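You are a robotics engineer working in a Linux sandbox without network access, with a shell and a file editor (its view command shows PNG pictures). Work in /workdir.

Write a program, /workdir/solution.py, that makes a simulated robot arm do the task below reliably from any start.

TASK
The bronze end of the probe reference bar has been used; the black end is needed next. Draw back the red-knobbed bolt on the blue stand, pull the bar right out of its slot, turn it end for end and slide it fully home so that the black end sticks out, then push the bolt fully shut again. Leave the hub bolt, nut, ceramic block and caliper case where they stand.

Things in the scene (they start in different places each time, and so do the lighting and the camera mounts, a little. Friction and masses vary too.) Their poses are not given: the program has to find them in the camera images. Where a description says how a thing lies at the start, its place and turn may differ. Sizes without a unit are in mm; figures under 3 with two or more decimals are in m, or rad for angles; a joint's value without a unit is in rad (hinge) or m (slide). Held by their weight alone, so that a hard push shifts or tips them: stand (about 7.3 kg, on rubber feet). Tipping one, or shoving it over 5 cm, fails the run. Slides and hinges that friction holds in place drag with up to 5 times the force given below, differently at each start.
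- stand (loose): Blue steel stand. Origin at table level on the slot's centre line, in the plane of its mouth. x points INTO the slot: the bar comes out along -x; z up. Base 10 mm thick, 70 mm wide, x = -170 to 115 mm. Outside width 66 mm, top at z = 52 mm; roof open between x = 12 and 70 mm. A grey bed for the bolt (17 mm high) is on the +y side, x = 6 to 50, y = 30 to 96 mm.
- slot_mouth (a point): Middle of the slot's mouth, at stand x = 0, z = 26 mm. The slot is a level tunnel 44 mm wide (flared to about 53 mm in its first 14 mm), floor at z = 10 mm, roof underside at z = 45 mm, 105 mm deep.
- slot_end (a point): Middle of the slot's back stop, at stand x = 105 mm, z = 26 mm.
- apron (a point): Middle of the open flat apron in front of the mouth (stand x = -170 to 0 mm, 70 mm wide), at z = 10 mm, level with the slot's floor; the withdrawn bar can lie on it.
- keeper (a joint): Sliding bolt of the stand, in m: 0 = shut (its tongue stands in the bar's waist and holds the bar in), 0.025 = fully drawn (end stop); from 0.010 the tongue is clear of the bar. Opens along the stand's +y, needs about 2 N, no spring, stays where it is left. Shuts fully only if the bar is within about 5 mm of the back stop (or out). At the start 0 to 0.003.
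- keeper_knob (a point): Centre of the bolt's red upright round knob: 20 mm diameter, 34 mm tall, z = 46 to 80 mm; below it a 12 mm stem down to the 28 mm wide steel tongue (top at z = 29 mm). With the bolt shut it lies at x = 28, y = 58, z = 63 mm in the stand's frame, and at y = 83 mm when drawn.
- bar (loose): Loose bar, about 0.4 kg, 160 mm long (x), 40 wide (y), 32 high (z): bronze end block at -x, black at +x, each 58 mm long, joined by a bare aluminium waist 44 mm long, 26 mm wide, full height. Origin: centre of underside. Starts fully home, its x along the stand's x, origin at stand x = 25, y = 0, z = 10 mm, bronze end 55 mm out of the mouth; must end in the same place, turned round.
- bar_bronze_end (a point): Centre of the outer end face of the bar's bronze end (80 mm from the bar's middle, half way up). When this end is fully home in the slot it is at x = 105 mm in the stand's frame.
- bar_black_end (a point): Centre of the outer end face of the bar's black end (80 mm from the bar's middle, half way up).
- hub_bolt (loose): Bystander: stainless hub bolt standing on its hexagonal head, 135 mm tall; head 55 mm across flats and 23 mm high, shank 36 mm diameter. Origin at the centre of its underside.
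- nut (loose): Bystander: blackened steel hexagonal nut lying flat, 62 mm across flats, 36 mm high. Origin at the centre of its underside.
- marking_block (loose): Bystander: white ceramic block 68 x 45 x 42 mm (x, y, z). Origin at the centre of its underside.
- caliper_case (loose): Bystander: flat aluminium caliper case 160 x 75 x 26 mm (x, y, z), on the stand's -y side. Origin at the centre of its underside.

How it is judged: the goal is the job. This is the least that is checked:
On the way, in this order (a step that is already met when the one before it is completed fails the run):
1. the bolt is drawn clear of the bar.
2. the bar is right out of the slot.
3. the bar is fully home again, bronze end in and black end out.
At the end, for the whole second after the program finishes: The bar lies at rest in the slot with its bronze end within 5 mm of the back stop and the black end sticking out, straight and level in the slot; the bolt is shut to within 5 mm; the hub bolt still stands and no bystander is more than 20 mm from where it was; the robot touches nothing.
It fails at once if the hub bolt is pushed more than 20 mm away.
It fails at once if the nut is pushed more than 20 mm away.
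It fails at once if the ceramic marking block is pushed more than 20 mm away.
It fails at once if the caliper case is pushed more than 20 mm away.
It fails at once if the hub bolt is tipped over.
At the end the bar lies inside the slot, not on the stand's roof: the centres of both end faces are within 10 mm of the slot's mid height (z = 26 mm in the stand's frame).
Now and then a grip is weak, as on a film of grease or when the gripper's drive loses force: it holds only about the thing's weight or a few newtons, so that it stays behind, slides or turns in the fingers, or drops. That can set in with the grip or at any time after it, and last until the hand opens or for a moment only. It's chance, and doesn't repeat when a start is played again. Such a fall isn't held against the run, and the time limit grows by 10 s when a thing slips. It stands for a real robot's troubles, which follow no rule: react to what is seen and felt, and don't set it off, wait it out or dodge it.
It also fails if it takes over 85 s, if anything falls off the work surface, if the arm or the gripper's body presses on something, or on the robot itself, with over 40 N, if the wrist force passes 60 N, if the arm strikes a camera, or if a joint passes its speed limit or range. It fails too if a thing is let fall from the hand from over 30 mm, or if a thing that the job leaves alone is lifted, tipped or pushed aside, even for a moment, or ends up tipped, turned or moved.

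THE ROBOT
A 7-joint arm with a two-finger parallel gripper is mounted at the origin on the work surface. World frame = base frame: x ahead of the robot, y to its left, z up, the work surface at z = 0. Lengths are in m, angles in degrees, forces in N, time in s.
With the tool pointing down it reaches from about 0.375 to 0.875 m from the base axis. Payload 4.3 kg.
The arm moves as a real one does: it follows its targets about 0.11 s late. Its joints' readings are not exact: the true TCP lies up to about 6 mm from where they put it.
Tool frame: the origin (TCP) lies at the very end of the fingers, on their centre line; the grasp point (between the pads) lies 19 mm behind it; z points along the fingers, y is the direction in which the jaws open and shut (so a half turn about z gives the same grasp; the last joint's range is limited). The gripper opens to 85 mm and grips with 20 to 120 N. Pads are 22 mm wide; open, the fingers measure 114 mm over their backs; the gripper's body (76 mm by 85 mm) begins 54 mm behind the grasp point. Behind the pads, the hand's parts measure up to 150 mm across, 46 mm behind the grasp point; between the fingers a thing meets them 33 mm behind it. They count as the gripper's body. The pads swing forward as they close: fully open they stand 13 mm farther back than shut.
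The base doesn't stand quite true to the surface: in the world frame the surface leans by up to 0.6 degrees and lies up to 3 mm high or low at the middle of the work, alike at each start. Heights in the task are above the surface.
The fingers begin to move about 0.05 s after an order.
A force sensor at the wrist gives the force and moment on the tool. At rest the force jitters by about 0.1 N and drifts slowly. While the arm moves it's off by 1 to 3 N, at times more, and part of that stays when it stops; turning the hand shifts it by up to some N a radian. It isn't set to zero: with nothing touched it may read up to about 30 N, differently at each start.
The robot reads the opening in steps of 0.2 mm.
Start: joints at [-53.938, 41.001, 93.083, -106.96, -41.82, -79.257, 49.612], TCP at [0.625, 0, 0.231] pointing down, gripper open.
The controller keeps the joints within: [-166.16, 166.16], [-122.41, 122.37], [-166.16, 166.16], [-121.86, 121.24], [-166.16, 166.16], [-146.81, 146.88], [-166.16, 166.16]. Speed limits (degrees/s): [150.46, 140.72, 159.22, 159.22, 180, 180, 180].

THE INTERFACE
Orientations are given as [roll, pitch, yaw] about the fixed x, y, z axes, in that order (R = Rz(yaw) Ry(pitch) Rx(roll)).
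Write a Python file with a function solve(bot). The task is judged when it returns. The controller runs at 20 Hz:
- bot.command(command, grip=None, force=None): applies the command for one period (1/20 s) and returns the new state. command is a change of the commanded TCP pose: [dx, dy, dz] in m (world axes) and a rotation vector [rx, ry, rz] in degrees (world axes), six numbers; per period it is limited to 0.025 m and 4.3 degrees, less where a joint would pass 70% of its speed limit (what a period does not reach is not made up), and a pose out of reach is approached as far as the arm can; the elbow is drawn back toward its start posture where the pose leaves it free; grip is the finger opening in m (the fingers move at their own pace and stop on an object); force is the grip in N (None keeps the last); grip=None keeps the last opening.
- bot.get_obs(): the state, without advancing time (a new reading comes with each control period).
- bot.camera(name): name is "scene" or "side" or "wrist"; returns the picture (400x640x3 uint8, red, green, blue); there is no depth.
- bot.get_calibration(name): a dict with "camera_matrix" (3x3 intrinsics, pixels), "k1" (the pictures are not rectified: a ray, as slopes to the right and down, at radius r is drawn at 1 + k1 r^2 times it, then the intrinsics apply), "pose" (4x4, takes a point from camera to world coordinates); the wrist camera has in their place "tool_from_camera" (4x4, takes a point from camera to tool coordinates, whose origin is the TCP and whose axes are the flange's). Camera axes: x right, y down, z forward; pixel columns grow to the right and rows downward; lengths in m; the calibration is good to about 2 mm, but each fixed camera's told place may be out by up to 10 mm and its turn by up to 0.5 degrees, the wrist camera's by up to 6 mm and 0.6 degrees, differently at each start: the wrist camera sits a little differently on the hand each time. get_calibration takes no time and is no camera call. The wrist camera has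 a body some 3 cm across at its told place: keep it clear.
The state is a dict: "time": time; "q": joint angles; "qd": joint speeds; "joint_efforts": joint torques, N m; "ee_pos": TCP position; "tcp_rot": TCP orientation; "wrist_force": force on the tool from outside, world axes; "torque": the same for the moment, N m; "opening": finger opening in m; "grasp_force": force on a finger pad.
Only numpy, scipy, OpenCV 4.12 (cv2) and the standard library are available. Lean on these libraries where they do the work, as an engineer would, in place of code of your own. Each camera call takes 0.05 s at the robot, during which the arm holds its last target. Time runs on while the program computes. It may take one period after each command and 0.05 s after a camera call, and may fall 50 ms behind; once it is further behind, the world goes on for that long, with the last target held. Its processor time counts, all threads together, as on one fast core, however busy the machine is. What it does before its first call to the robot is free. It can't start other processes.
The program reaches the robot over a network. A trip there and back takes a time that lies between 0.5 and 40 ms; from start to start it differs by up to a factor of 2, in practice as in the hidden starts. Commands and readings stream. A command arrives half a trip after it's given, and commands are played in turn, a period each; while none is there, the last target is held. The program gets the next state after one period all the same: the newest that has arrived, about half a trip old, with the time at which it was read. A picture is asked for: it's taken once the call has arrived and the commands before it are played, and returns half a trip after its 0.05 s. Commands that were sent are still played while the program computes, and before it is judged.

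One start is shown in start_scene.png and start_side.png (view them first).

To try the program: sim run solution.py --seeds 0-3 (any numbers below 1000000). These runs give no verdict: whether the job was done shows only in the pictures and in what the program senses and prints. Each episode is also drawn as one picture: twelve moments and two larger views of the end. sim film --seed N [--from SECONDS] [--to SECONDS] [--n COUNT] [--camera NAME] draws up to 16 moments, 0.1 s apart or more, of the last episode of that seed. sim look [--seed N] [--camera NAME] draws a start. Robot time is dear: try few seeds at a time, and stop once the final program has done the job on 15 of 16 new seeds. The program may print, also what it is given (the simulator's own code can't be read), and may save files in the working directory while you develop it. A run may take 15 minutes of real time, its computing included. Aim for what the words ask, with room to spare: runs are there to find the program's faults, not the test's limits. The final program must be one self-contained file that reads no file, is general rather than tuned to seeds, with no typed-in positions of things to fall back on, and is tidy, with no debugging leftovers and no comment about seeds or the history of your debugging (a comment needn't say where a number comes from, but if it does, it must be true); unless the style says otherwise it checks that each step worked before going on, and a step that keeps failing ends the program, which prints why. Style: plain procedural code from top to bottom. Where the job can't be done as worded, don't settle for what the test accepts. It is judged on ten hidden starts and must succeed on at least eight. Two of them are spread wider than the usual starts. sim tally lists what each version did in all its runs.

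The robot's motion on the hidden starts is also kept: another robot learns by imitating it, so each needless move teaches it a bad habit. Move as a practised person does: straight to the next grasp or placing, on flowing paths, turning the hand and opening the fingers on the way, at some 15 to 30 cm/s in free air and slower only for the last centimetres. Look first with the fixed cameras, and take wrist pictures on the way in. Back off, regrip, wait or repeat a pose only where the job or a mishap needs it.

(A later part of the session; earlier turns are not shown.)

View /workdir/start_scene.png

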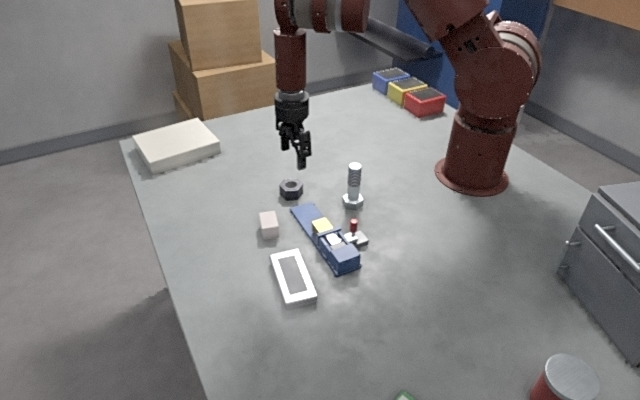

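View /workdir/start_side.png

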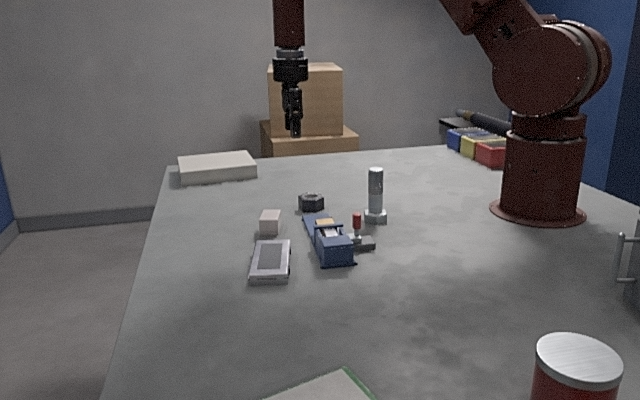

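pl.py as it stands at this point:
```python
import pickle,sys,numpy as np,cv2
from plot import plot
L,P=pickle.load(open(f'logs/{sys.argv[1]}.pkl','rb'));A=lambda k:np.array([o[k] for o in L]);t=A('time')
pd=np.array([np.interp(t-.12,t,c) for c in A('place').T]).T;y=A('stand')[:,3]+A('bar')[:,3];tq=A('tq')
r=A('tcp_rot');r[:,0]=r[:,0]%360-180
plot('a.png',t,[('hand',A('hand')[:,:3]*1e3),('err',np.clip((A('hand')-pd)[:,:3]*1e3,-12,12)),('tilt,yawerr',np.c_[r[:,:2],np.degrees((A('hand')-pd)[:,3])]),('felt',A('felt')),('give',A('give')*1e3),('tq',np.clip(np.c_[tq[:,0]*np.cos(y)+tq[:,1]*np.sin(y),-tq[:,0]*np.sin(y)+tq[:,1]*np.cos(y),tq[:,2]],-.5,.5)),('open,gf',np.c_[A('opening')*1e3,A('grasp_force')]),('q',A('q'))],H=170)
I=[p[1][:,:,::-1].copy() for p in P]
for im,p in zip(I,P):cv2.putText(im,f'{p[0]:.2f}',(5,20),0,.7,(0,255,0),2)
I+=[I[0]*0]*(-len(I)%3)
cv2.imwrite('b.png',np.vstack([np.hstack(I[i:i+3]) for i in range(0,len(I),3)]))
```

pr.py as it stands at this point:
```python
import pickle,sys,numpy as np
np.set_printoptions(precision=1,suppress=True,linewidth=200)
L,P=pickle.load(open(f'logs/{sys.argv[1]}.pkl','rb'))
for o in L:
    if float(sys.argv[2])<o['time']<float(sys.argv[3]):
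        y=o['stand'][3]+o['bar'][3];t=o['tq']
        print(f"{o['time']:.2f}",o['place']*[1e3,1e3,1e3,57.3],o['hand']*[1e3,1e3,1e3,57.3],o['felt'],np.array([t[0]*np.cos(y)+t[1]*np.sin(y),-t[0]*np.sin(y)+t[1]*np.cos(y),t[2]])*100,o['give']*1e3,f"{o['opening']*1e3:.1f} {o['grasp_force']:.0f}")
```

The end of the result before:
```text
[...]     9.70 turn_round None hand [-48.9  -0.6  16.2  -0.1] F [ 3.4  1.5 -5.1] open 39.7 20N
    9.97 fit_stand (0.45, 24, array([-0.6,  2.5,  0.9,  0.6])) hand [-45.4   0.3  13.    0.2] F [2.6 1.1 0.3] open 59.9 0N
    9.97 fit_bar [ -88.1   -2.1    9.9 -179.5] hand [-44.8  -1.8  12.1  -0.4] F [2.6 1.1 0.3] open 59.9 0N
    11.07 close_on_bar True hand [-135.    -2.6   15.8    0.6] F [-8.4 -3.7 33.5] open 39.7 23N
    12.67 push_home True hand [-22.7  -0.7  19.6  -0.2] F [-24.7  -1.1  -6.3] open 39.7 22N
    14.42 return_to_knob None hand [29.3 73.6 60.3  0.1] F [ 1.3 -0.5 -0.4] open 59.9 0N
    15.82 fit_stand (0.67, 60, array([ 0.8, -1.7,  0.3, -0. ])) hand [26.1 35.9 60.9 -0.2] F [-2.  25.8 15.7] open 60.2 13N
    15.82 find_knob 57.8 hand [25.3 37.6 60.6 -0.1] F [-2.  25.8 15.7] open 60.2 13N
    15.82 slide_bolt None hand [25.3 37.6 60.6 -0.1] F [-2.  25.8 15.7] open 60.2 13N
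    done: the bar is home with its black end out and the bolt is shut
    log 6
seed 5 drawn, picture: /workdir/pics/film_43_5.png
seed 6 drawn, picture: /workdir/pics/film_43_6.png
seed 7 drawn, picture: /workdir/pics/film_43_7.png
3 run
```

View /workdir/pics/film_43_6.png

```bash
cd /workdir; python3 pl.py 7; cp b.png c.png; python3 pl.py 8; python3 pr.py 7 8.1 9.8; echo; python3 pr.py 8 14.3 15.2; echo; python3 pr.py 6 10.6 11.6; sim tally | tail -4
```

View /workdir/a.png

View /workdir/c.png

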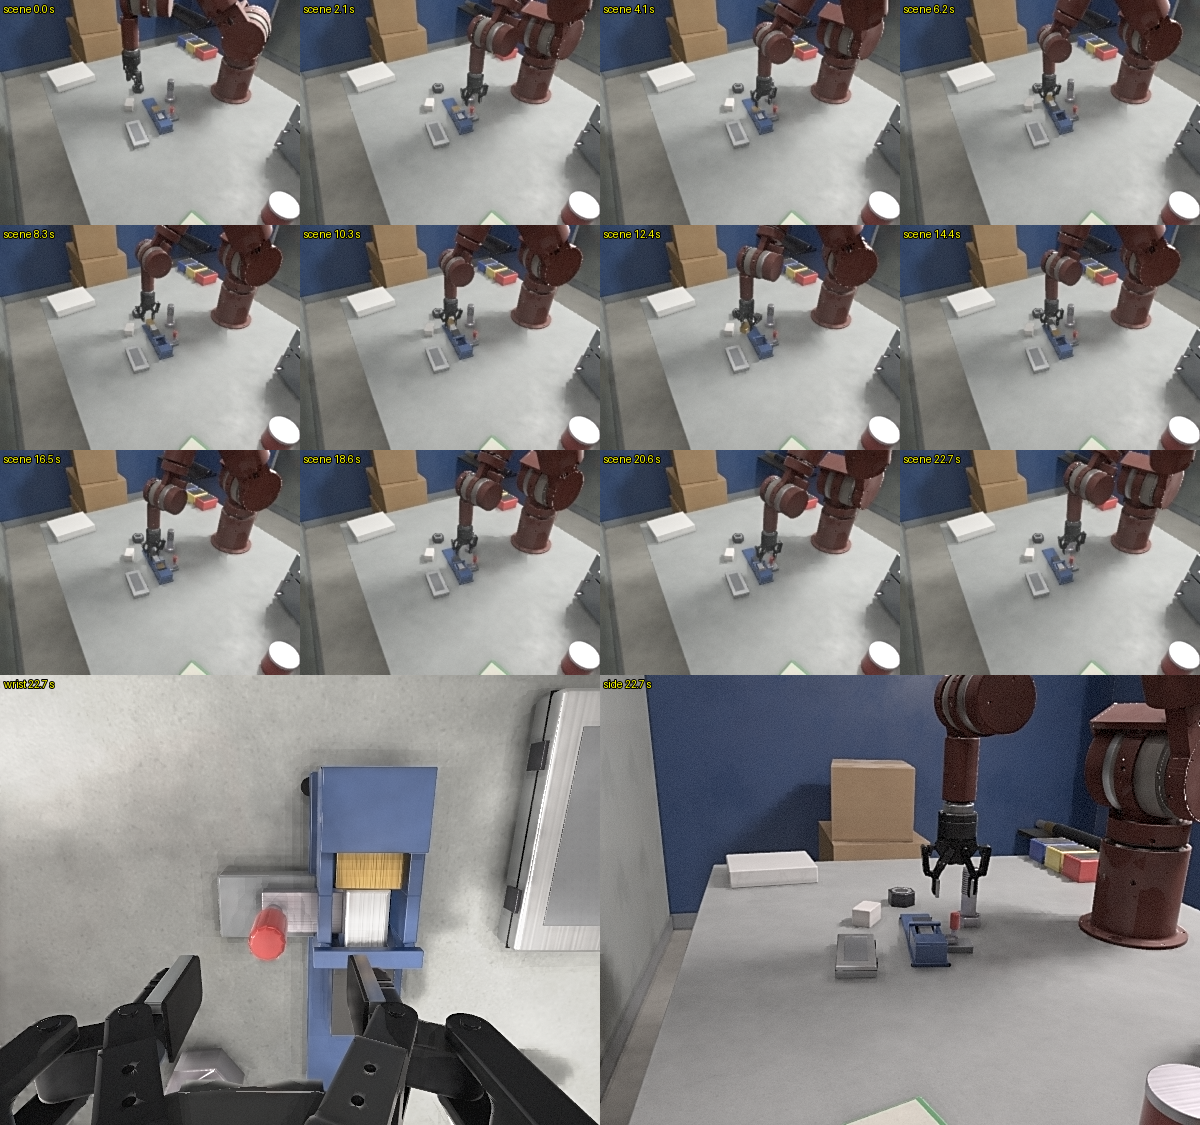

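```text
8.12 [ -72.2   40.1   57.5 -116.2] [ -78.1   43.2   58.5 -107. ] [ 1.3 -2.9 -3.5] [ -0.9   7.6 -43.8] [0. 0. 0.] 38.8 78
8.17 [ -69.6   38.7   57.5 -120.1] [ -75.3   42.2   58.4 -110.9] [ 1.7 -1.7 -2.8] [ -0.6   6.4 -46.9] [0. 0. 0.] 38.8 78
8.22 [ -67.    37.1   57.5 -124. ] [ -72.5   41.    58.3 -114.8] [ 2.3 -2.  -4.2] [  1.1   4.5 -49.7] [0. 0. 0.] 38.8 78
8.27 [ -64.5   35.3   57.5 -127.9] [ -69.8   39.7   58.2 -118.7] [ 3.3 -2.5 -3.6] [  1.8   6.4 -51.8] [0. 0. 0.] 38.8 78
8.32 [ -62.2   33.3   57.5 -131.8] [ -67.2   38.2   58.2 -122.6] [ 2.2 -2.3 -3. ] [  2.6   6.6 -53.1] [0. 0. 0.] 38.8 78
8.37 [ -60.    31.2   57.5 -135.7] [ -64.6   36.5   58.1 -126.5] [ 2.2 -3.3 -2. ] [  6.5  -9.  -58.8] [0. 0. 0.] 38.8 75
8.42 [ -57.9   29.    57.5 -139.6] [ -62.2   34.6   58.1 -130.4] [ 2.3 -4.2 -4.1] [ 17.7  -0.9 -57.3] [0. 0. 0.] 38.8 73
8.47 [ -56.1   26.6   57.5 -143.5] [ -60.    32.5   58.1 -134.3] [ 2.2 -3.4 -2.2] [  6.4  -1.9 -60.4] [0. 0. 0.] 38.8 73
8.58 [ -56.1   26.6   57.5 -143.5] [ -55.6   27.5   58.  -141.8] [ 3.4 -3.3 -2.6] [  6.8   7.1 -66.3] [ 0.  0. -0.] 38.8 73
8.63 [ -56.1   26.6   57.2 -143.5] [ -54.7   26.1   57.9 -142.8] [ 2.8 -3.7 -3.3] [ 17.1   0.5 -64.2] [ 0. -0. -0.] 38.8 73
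8.68 [ -56.1   26.6   56.5 -143.5] [ -54.2   26.1   57.9 -143.6] [ 1.5 -3.  -3.6] [  2.8   3.2 -66.2] [ 0. -0. -0.] 38.8 73
8.73 [ -56.1   26.6   55.3 -143.5] [ -53.8   25.7   57.7 -143.7] [ 2.  -2.9 -2.8] [  2.8  11.2 -67.2] [ 0. -0. -0.] 38.8 73
8.78 [ -56.1   26.6   53.5 -143.5] [ -53.6   24.8   57.1 -143.5] [ 2.1 -3.6 -2.4] [  7.1   3.5 -66. ] [ 0. -0. -0.] 38.8 73
8.83 [ -56.1   26.6   51.2 -143.5] [ -53.2   24.3   55.9 -143.3] [ 2.3 -3.5 -2.2] [  9.6   2.4 -64.8] [ 0. -0. -0.] 38.8 73
8.88 [ -56.1   26.6   48.5 -143.5] [ -52.8   24.8   54.  -143.2] [ 2.4 -2.9 -2.1] [  9.6   5.1 -65.2] [ 0.  -0.1 -0. ] 38.8 73
8.93 [ -56.1   26.6   45.5 -143.5] [ -52.8   25.9   51.6 -143.3] [ 2.5 -2.9 -1.9] [  8.1  10.2 -66.1] [ 0.  -0.1 -0. ] 38.8 73
8.98 [ -56.1   26.6   42.5 -143.5] [ -53.5   26.8   48.9 -143.4] [ 1.9 -2.  -2.4] [  5.8  10.6 -66.6] [ 0.  -0.1 -0. ] 38.8 73
9.03 [ -56.1   26.6   39.5 -143.5] [ -54.6   26.8   46.1 -143.6] [ 1.8 -2.4 -2.9] [  5.9   8.3 -65.6] [ 0.  -0.1 -0. ] 38.8 73
9.08 [ -56.1   26.6   36.5 -143.5] [ -55.8   26.1   43.5 -143.7] [ 1.5 -2.1 -2.1] [  6.4   6.1 -66.8] [ 0.  -0.1 -0. ] 38.8 73
9.13 [ -56.1   26.6   33.5 -143.5] [ -56.6   25.4   40.8 -143.7] [ 2.3 -2.5 -2.3] [  5.6   4.4 -66.4] [ 0.  -0.1 -0. ] 38.8 73
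9.18 [ -56.1   26.6   30.5 -143.5] [ -57.1   25.1   37.7 -143.7] [ 2.  -2.7 -2.3] [  7.    3.6 -66. ] [ 0.  -0.1 -0. ] 38.8 73
9.23 [ -56.1   26.6   27.8 -143.5] [ -57.2   25.2   34.3 -143.7] [ 1.8 -2.5 -2.8] [  6.5   4.3 -65.6] [ 0.  -0.1 -0. ] 38.8 73
9.28 [ -56.1   26.6   25.5 -143.5] [ -57.2   25.4   30.7 -143.7] [ 1.7 -2.4 -2.8] [  6.7   5.3 -65.6] [ 0.  -0.1 -0. ] 38.8 73
9.33 [ -56.1   26.6   23.7 -143.5] [ -57.1   25.9   27.4 -143.6] [ 6.1 -2.1  9.6] [ 14.8 -62.8 -56.2] [ 0.  -0.1 -0. ] 38.8 74
9.38 [ -56.1   26.6   22.5 -143.5] [ -57.1   26.3   24.4 -143.6] [ 5.4 -1.8  7.6] [  9.1 -60.6 -60.6] [ 0.1 -0.1  0.1] 38.8 74
9.43 [ -56.1   26.6   21.6 -143.5] [ -57.2   26.6   22.1 -143.6] [ 3.5 -2.3  0.9] [ 15.6 -21.5 -58.2] [ 0.1 -0.1  0.3] 39.7 19
9.48 [ -56.1   26.6   21.  -143.5] [ -57.2   26.9   20.4 -143.6] [ 2.8 -2.7  0.3] [ 18.6 -22.3 -57.1] [ 0.2 -0.1  0.3] 39.7 14
9.53 [ -56.1   26.6   20.3 -143.5] [ -57.3   27.1   19.4 -143.6] [ 2.9 -2.9  0.4] [ 18.3 -18.3 -57. ] [ 0.2 -0.1  0.3] 39.7 14
9.58 [ -56.1   26.6   19.5 -143.5] [ -57.5   27.2   18.7 -143.6] [ 2.9 -2.4  0.8] [ 14.2 -15.1 -59.5] [ 0.2 -0.1  0.3] 39.7 14
9.63 [ -56.1   26.6   18.5 -143.5] [ -57.8   27.2   18.  -143.6] [ 2.9 -2.5  0.9] [  7.9 -16.3 -63.2] [ 0.2 -0.1  0.3] 39.7 14
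9.68 [ -56.1   26.6   17.5 -143.5] [ -57.9   27.1   17.4 -143.6] [ 2.6 -2.2  1.3] [  2.5 -13.9 -65.7] [ 0.2 -0.1  0.3] 39.7 14
9.73 [ -56.1   26.6   17.5 -143.5] [ -57.8   27.    16.7 -143.6] [ 2.5  1.3 30.1] [-84.9  39.7 -64.1] [ 0.2 -0.1  0.3] 39.7 18
9.78 [ -56.1   26.6   17.5 -143.5] [ -57.8   27.1   16.  -143.6] [ 1.5 -2.8  0.7] [  6.2  -6.7 -65.5] [ 0.2 -0.1  0.9] 43.4 0

14.33 [-130.3    3.6   17.    -0.8] [-113.4    7.2   14.6   -0.9] [2.  5.4 0.6] [-7.6 -0.4  7. ] [ 0.  0. -0.] 59.9 0
14.38 [-134.1    3.8   17.    -0.9] [-123.     8.    14.7   -1.2] [0.4 5.8 0.7] [-9.  -3.2  4.4] [ 0.  0. -0.] 59.9 0
14.43 [-136.1    3.9   17.    -0.9] [-130.7    8.9   14.6   -1.5] [1.9 5.2 0.1] [-10.4  -3.7   6.2] [ 0.  0. -0.] 59.9 0
14.48 [-136.8    3.9   17.    -0.9] [-135.8    9.3   14.6   -1.7] [1.5 4.2 0.6] [-8.9 -5.6  4.4] [ 0.  0. -0.] 59.9 0
14.53 [-136.9    3.9   17.    -0.9] [-138.5    9.2   14.6   -1.6] [0.9 4.7 0.6] [-9.8 -3.   3.9] [ 0.  0. -0.] 59.9 0
14.58 [-136.9    3.9   17.    -0.9] [-138.9    9.1   14.5   -1.4] [1.6 4.3 0.6] [-9.9 -2.   4.8] [ 0.   0.1 -0. ] 59.9 0
14.63 [-136.9    3.9   17.    -0.9] [-138.2    9.3   14.5   -1.2] [ 1.1 -0.1 -0.6] [1.2 9.3 0.9] [ 0.   0.1 -0. ] 56.5 0
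14.68 [-136.9    3.9   17.    -0.9] [-137.6    9.3   14.5   -1.1] [0.3 0.1 0. ] [-0.9  3.6  0.8] [ 0.   0.1 -0. ] 49.3 0
14.73 [-136.9    3.9   17.    -0.9] [-137.3    8.7   14.7   -1.1] [ 0.1 -0.7  1. ] [18.2 -2.8 -0.5] [ 0.   0.1 -0. ] 41.8 0
14.78 [-136.9    3.9   17.    -0.9] [-137.3    7.7   14.9   -1. ] [ 0.8  1.1 -2.4] [-7.2  5.   4.3] [ 0.   0.1 -0. ] 40.0 20
14.83 [-137.3    3.9   14.9   -0.9] [-137.4    6.8   15.2   -1. ] [ 0.1  0.3 -2.5] [-3.  -5.5  1.9] [0.  0.1 0. ] 40.0 20
14.88 [-136.7    3.8   15.    -0.9] [-137.3    5.8   15.4   -1. ] [ 0.4  0.1 -2.3] [-2.2 -6.2  2. ] [0.  0.1 0. ] 40.0 20
14.93 [-135.3    3.5   15.1   -0.8] [-137.     5.3   15.    -0.9] [ 0.1  0.2 -1.8] [-0.8 -4.   0.2] [0.  0.1 0. ] 40.0 20
14.98 [-132.7    3.    15.2   -0.7] [-136.7    5.2   14.5   -0.8] [-10.8   5.2  44.2] [ -66.  -186.2  -28.5] [0.  0.1 0. ] 40.0 25
15.03 [-136.7    5.2   14.5   -0.8] [-135.9    4.6   14.2   -0.6] [-9.   3.1 28.9] [ -34.7 -143.4   -6.7] [-0.2  0.1  1. ] 40.0 17
15.08 [-136.7    5.2   14.5   -0.8] [-134.5    4.2   14.1   -0.5] [ 0.7 -0.   0.5] [1.6 4.5 0.1] [-0.3  0.1  1.7] 43.6 0
15.13 [-136.7    5.2   14.5   -0.8] [-133.8    4.3   14.1   -0.1] [ 1.  -0.1  0.2] [1.3 3.5 1.2] [-0.3  0.1  1.7] 50.6 0
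15.18 [-136.7    5.2   14.5   -0.8] [-134.     4.9   14.1   -0.1] [ 0.5 -0.1  0.1] [1.1 2.2 0.4] [-0.3  0.1  1.7] 58.1 0

10.62 [-128.7   -2.3   16.9    0.4] [-116.5   -4.1   16.7    0.1] [1.1 1.8 2. ] [-5.3  4.4  3.1] [ 0.  0. -0.] 59.9 0
10.67 [-132.4   -2.4   17.     0.5] [-124.9   -4.6   17.5    0.1] [2.2 2.1 1. ] [-5.5  3.5  5.7] [ 0.  0. -0.] 59.9 0
10.72 [-134.4   -2.5   17.     0.5] [-131.1   -4.7   17.7    0.1] [2.3 2.6 0.8] [-4.3  3.9  6.2] [ 0.  0. -0.] 59.9 0
10.77 [-135.1   -2.5   17.     0.5] [-135.2   -4.5   17.4    0.1] [1.6 1.7 0.5] [-4.4  3.6  5.5] [ 0.  0. -0.] 59.9 0
10.82 [-135.1   -2.5   17.     0.5] [-137.2   -4.    16.9    0.2] [2.3 1.7 0.5] [-6.1  3.   5.5] [ 0.  0. -0.] 59.9 0
10.87 [-135.1   -2.5   17.     0.5] [-137.1   -3.6   16.5    0.3] [3.  1.4 0.5] [-5.4  8.7  5.3] [ 0.  0. -0.] 59.9 0
10.92 [-135.1   -2.5   17.     0.5] [-136.6   -3.4   16.4    0.4] [ 0.7 -0.3 -0.6] [ 0.   4.7 -0.5] [ 0.  0. -0.] 56.5 0
10.97 [-135.1   -2.5   17.     0.5] [-135.9   -3.1   16.2    0.5] [ 0.4 -0.4 -0.6] [ 0.4  1.3 -1.2] [ 0.  0. -0.] 49.3 0
11.02 [-135.1   -2.5   17.     0.5] [-135.3   -2.8   16.     0.5] [-0.2  7.   7.5] [-157.   -23.8   -1.2] [ 0.  0. -0.] 41.8 4
11.07 [-135.1   -2.5   17.     0.5] [-135.    -2.6   15.8    0.6] [-8.4 -3.7 33.5] [  62.3 -153.3   -5.3] [0.  0.1 0.1] 39.7 23
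11.12 [-134.9   -2.4   15.9    0.5] [-134.9   -2.5   15.8    0.6] [-7.8 -3.4 31.3] [  53.7 -139.3   -5.4] [0.  0.1 0.8] 39.7 22
11.17 [-134.3   -2.    16.1    0.4] [-134.9   -2.6   15.8    0.6] [-7.9 -3.4 31.4] [  54.2 -141.2   -6.9] [0.  0.1 1.5] 39.7 22
11.22 [-132.9   -1.2   16.4    0.2] [-134.9   -2.6   15.8    0.6] [-8.6 -3.6 31.9] [  61.1 -147.1   -6.4] [0.  0.1 2.2] 39.7 22
11.27 [-130.2   -0.5   16.8    0.1] [-134.4   -2.1   15.8    0.6] [-9.7 -6.  38.9] [ 120.7 -167.5   -9.7] [0.  0.  2.9] 39.7 23
11.32 [-126.4   -0.1   17.     0. ] [-133.4   -1.2   15.8    0.5] [-8.4 -5.1 30. ] [ 118.7 -145.4   -7.6] [ 0.  -0.   3.8] 39.7 22
11.37 [-121.3    0.    17.     0. ] [-131.5    0.2   16.     0.3] [-2.9 -1.7  7. ] [ 58.2 -67.5  -5.9] [ 0.  -0.1  4.5] 39.7 20
11.42 [-115.4    0.    17.     0. ] [-128.6    2.    16.1    0.2] [-1.9 -0.8 -2.3] [ 17.  -40.7  -1.8] [ 0.  -0.1  4.6] 39.7 20
11.47 [-109.    0.   17.    0.] [-124.5    4.1   16.2    0.1] [-0.7 -0.1 -4.7] [  4.9 -31.5   0.3] [ 0.  -0.1  4.6] 39.7 21
11.52 [-102.5    0.    17.     0. ] [-119.8    5.4   16.8    0. ] [-5.9 -6.6 -5.4] [ 139.9 -112.3  -89.9] [ 0.  -0.1  4.5] 39.7 21
11.57 [-96.   0.  17.   0.] [-114.2    5.    18.1   -0. ] [-7.7 -8.4 -6. ] [ 170.4 -126.4 -110.9] [ 0.  -0.2  4.5] 39.7 26
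version 6, dev.py: 2 runs, on seeds 1-2; peak wrist force 64 N, highest fall 0 mm, largest shift of a thing to be left alone 0 mm
version 7, dev.py: 2 runs, on seeds 1-2; peak wrist force 32 N, highest fall 0 mm, largest shift of a thing to be left alone 0 mm
version 8, dev.py: 3 runs, on seeds 5-7; peak wrist force 38 N, highest fall 0 mm, largest shift of a thing to be left alone 0 mm
The program as it stands hasn't run.
```

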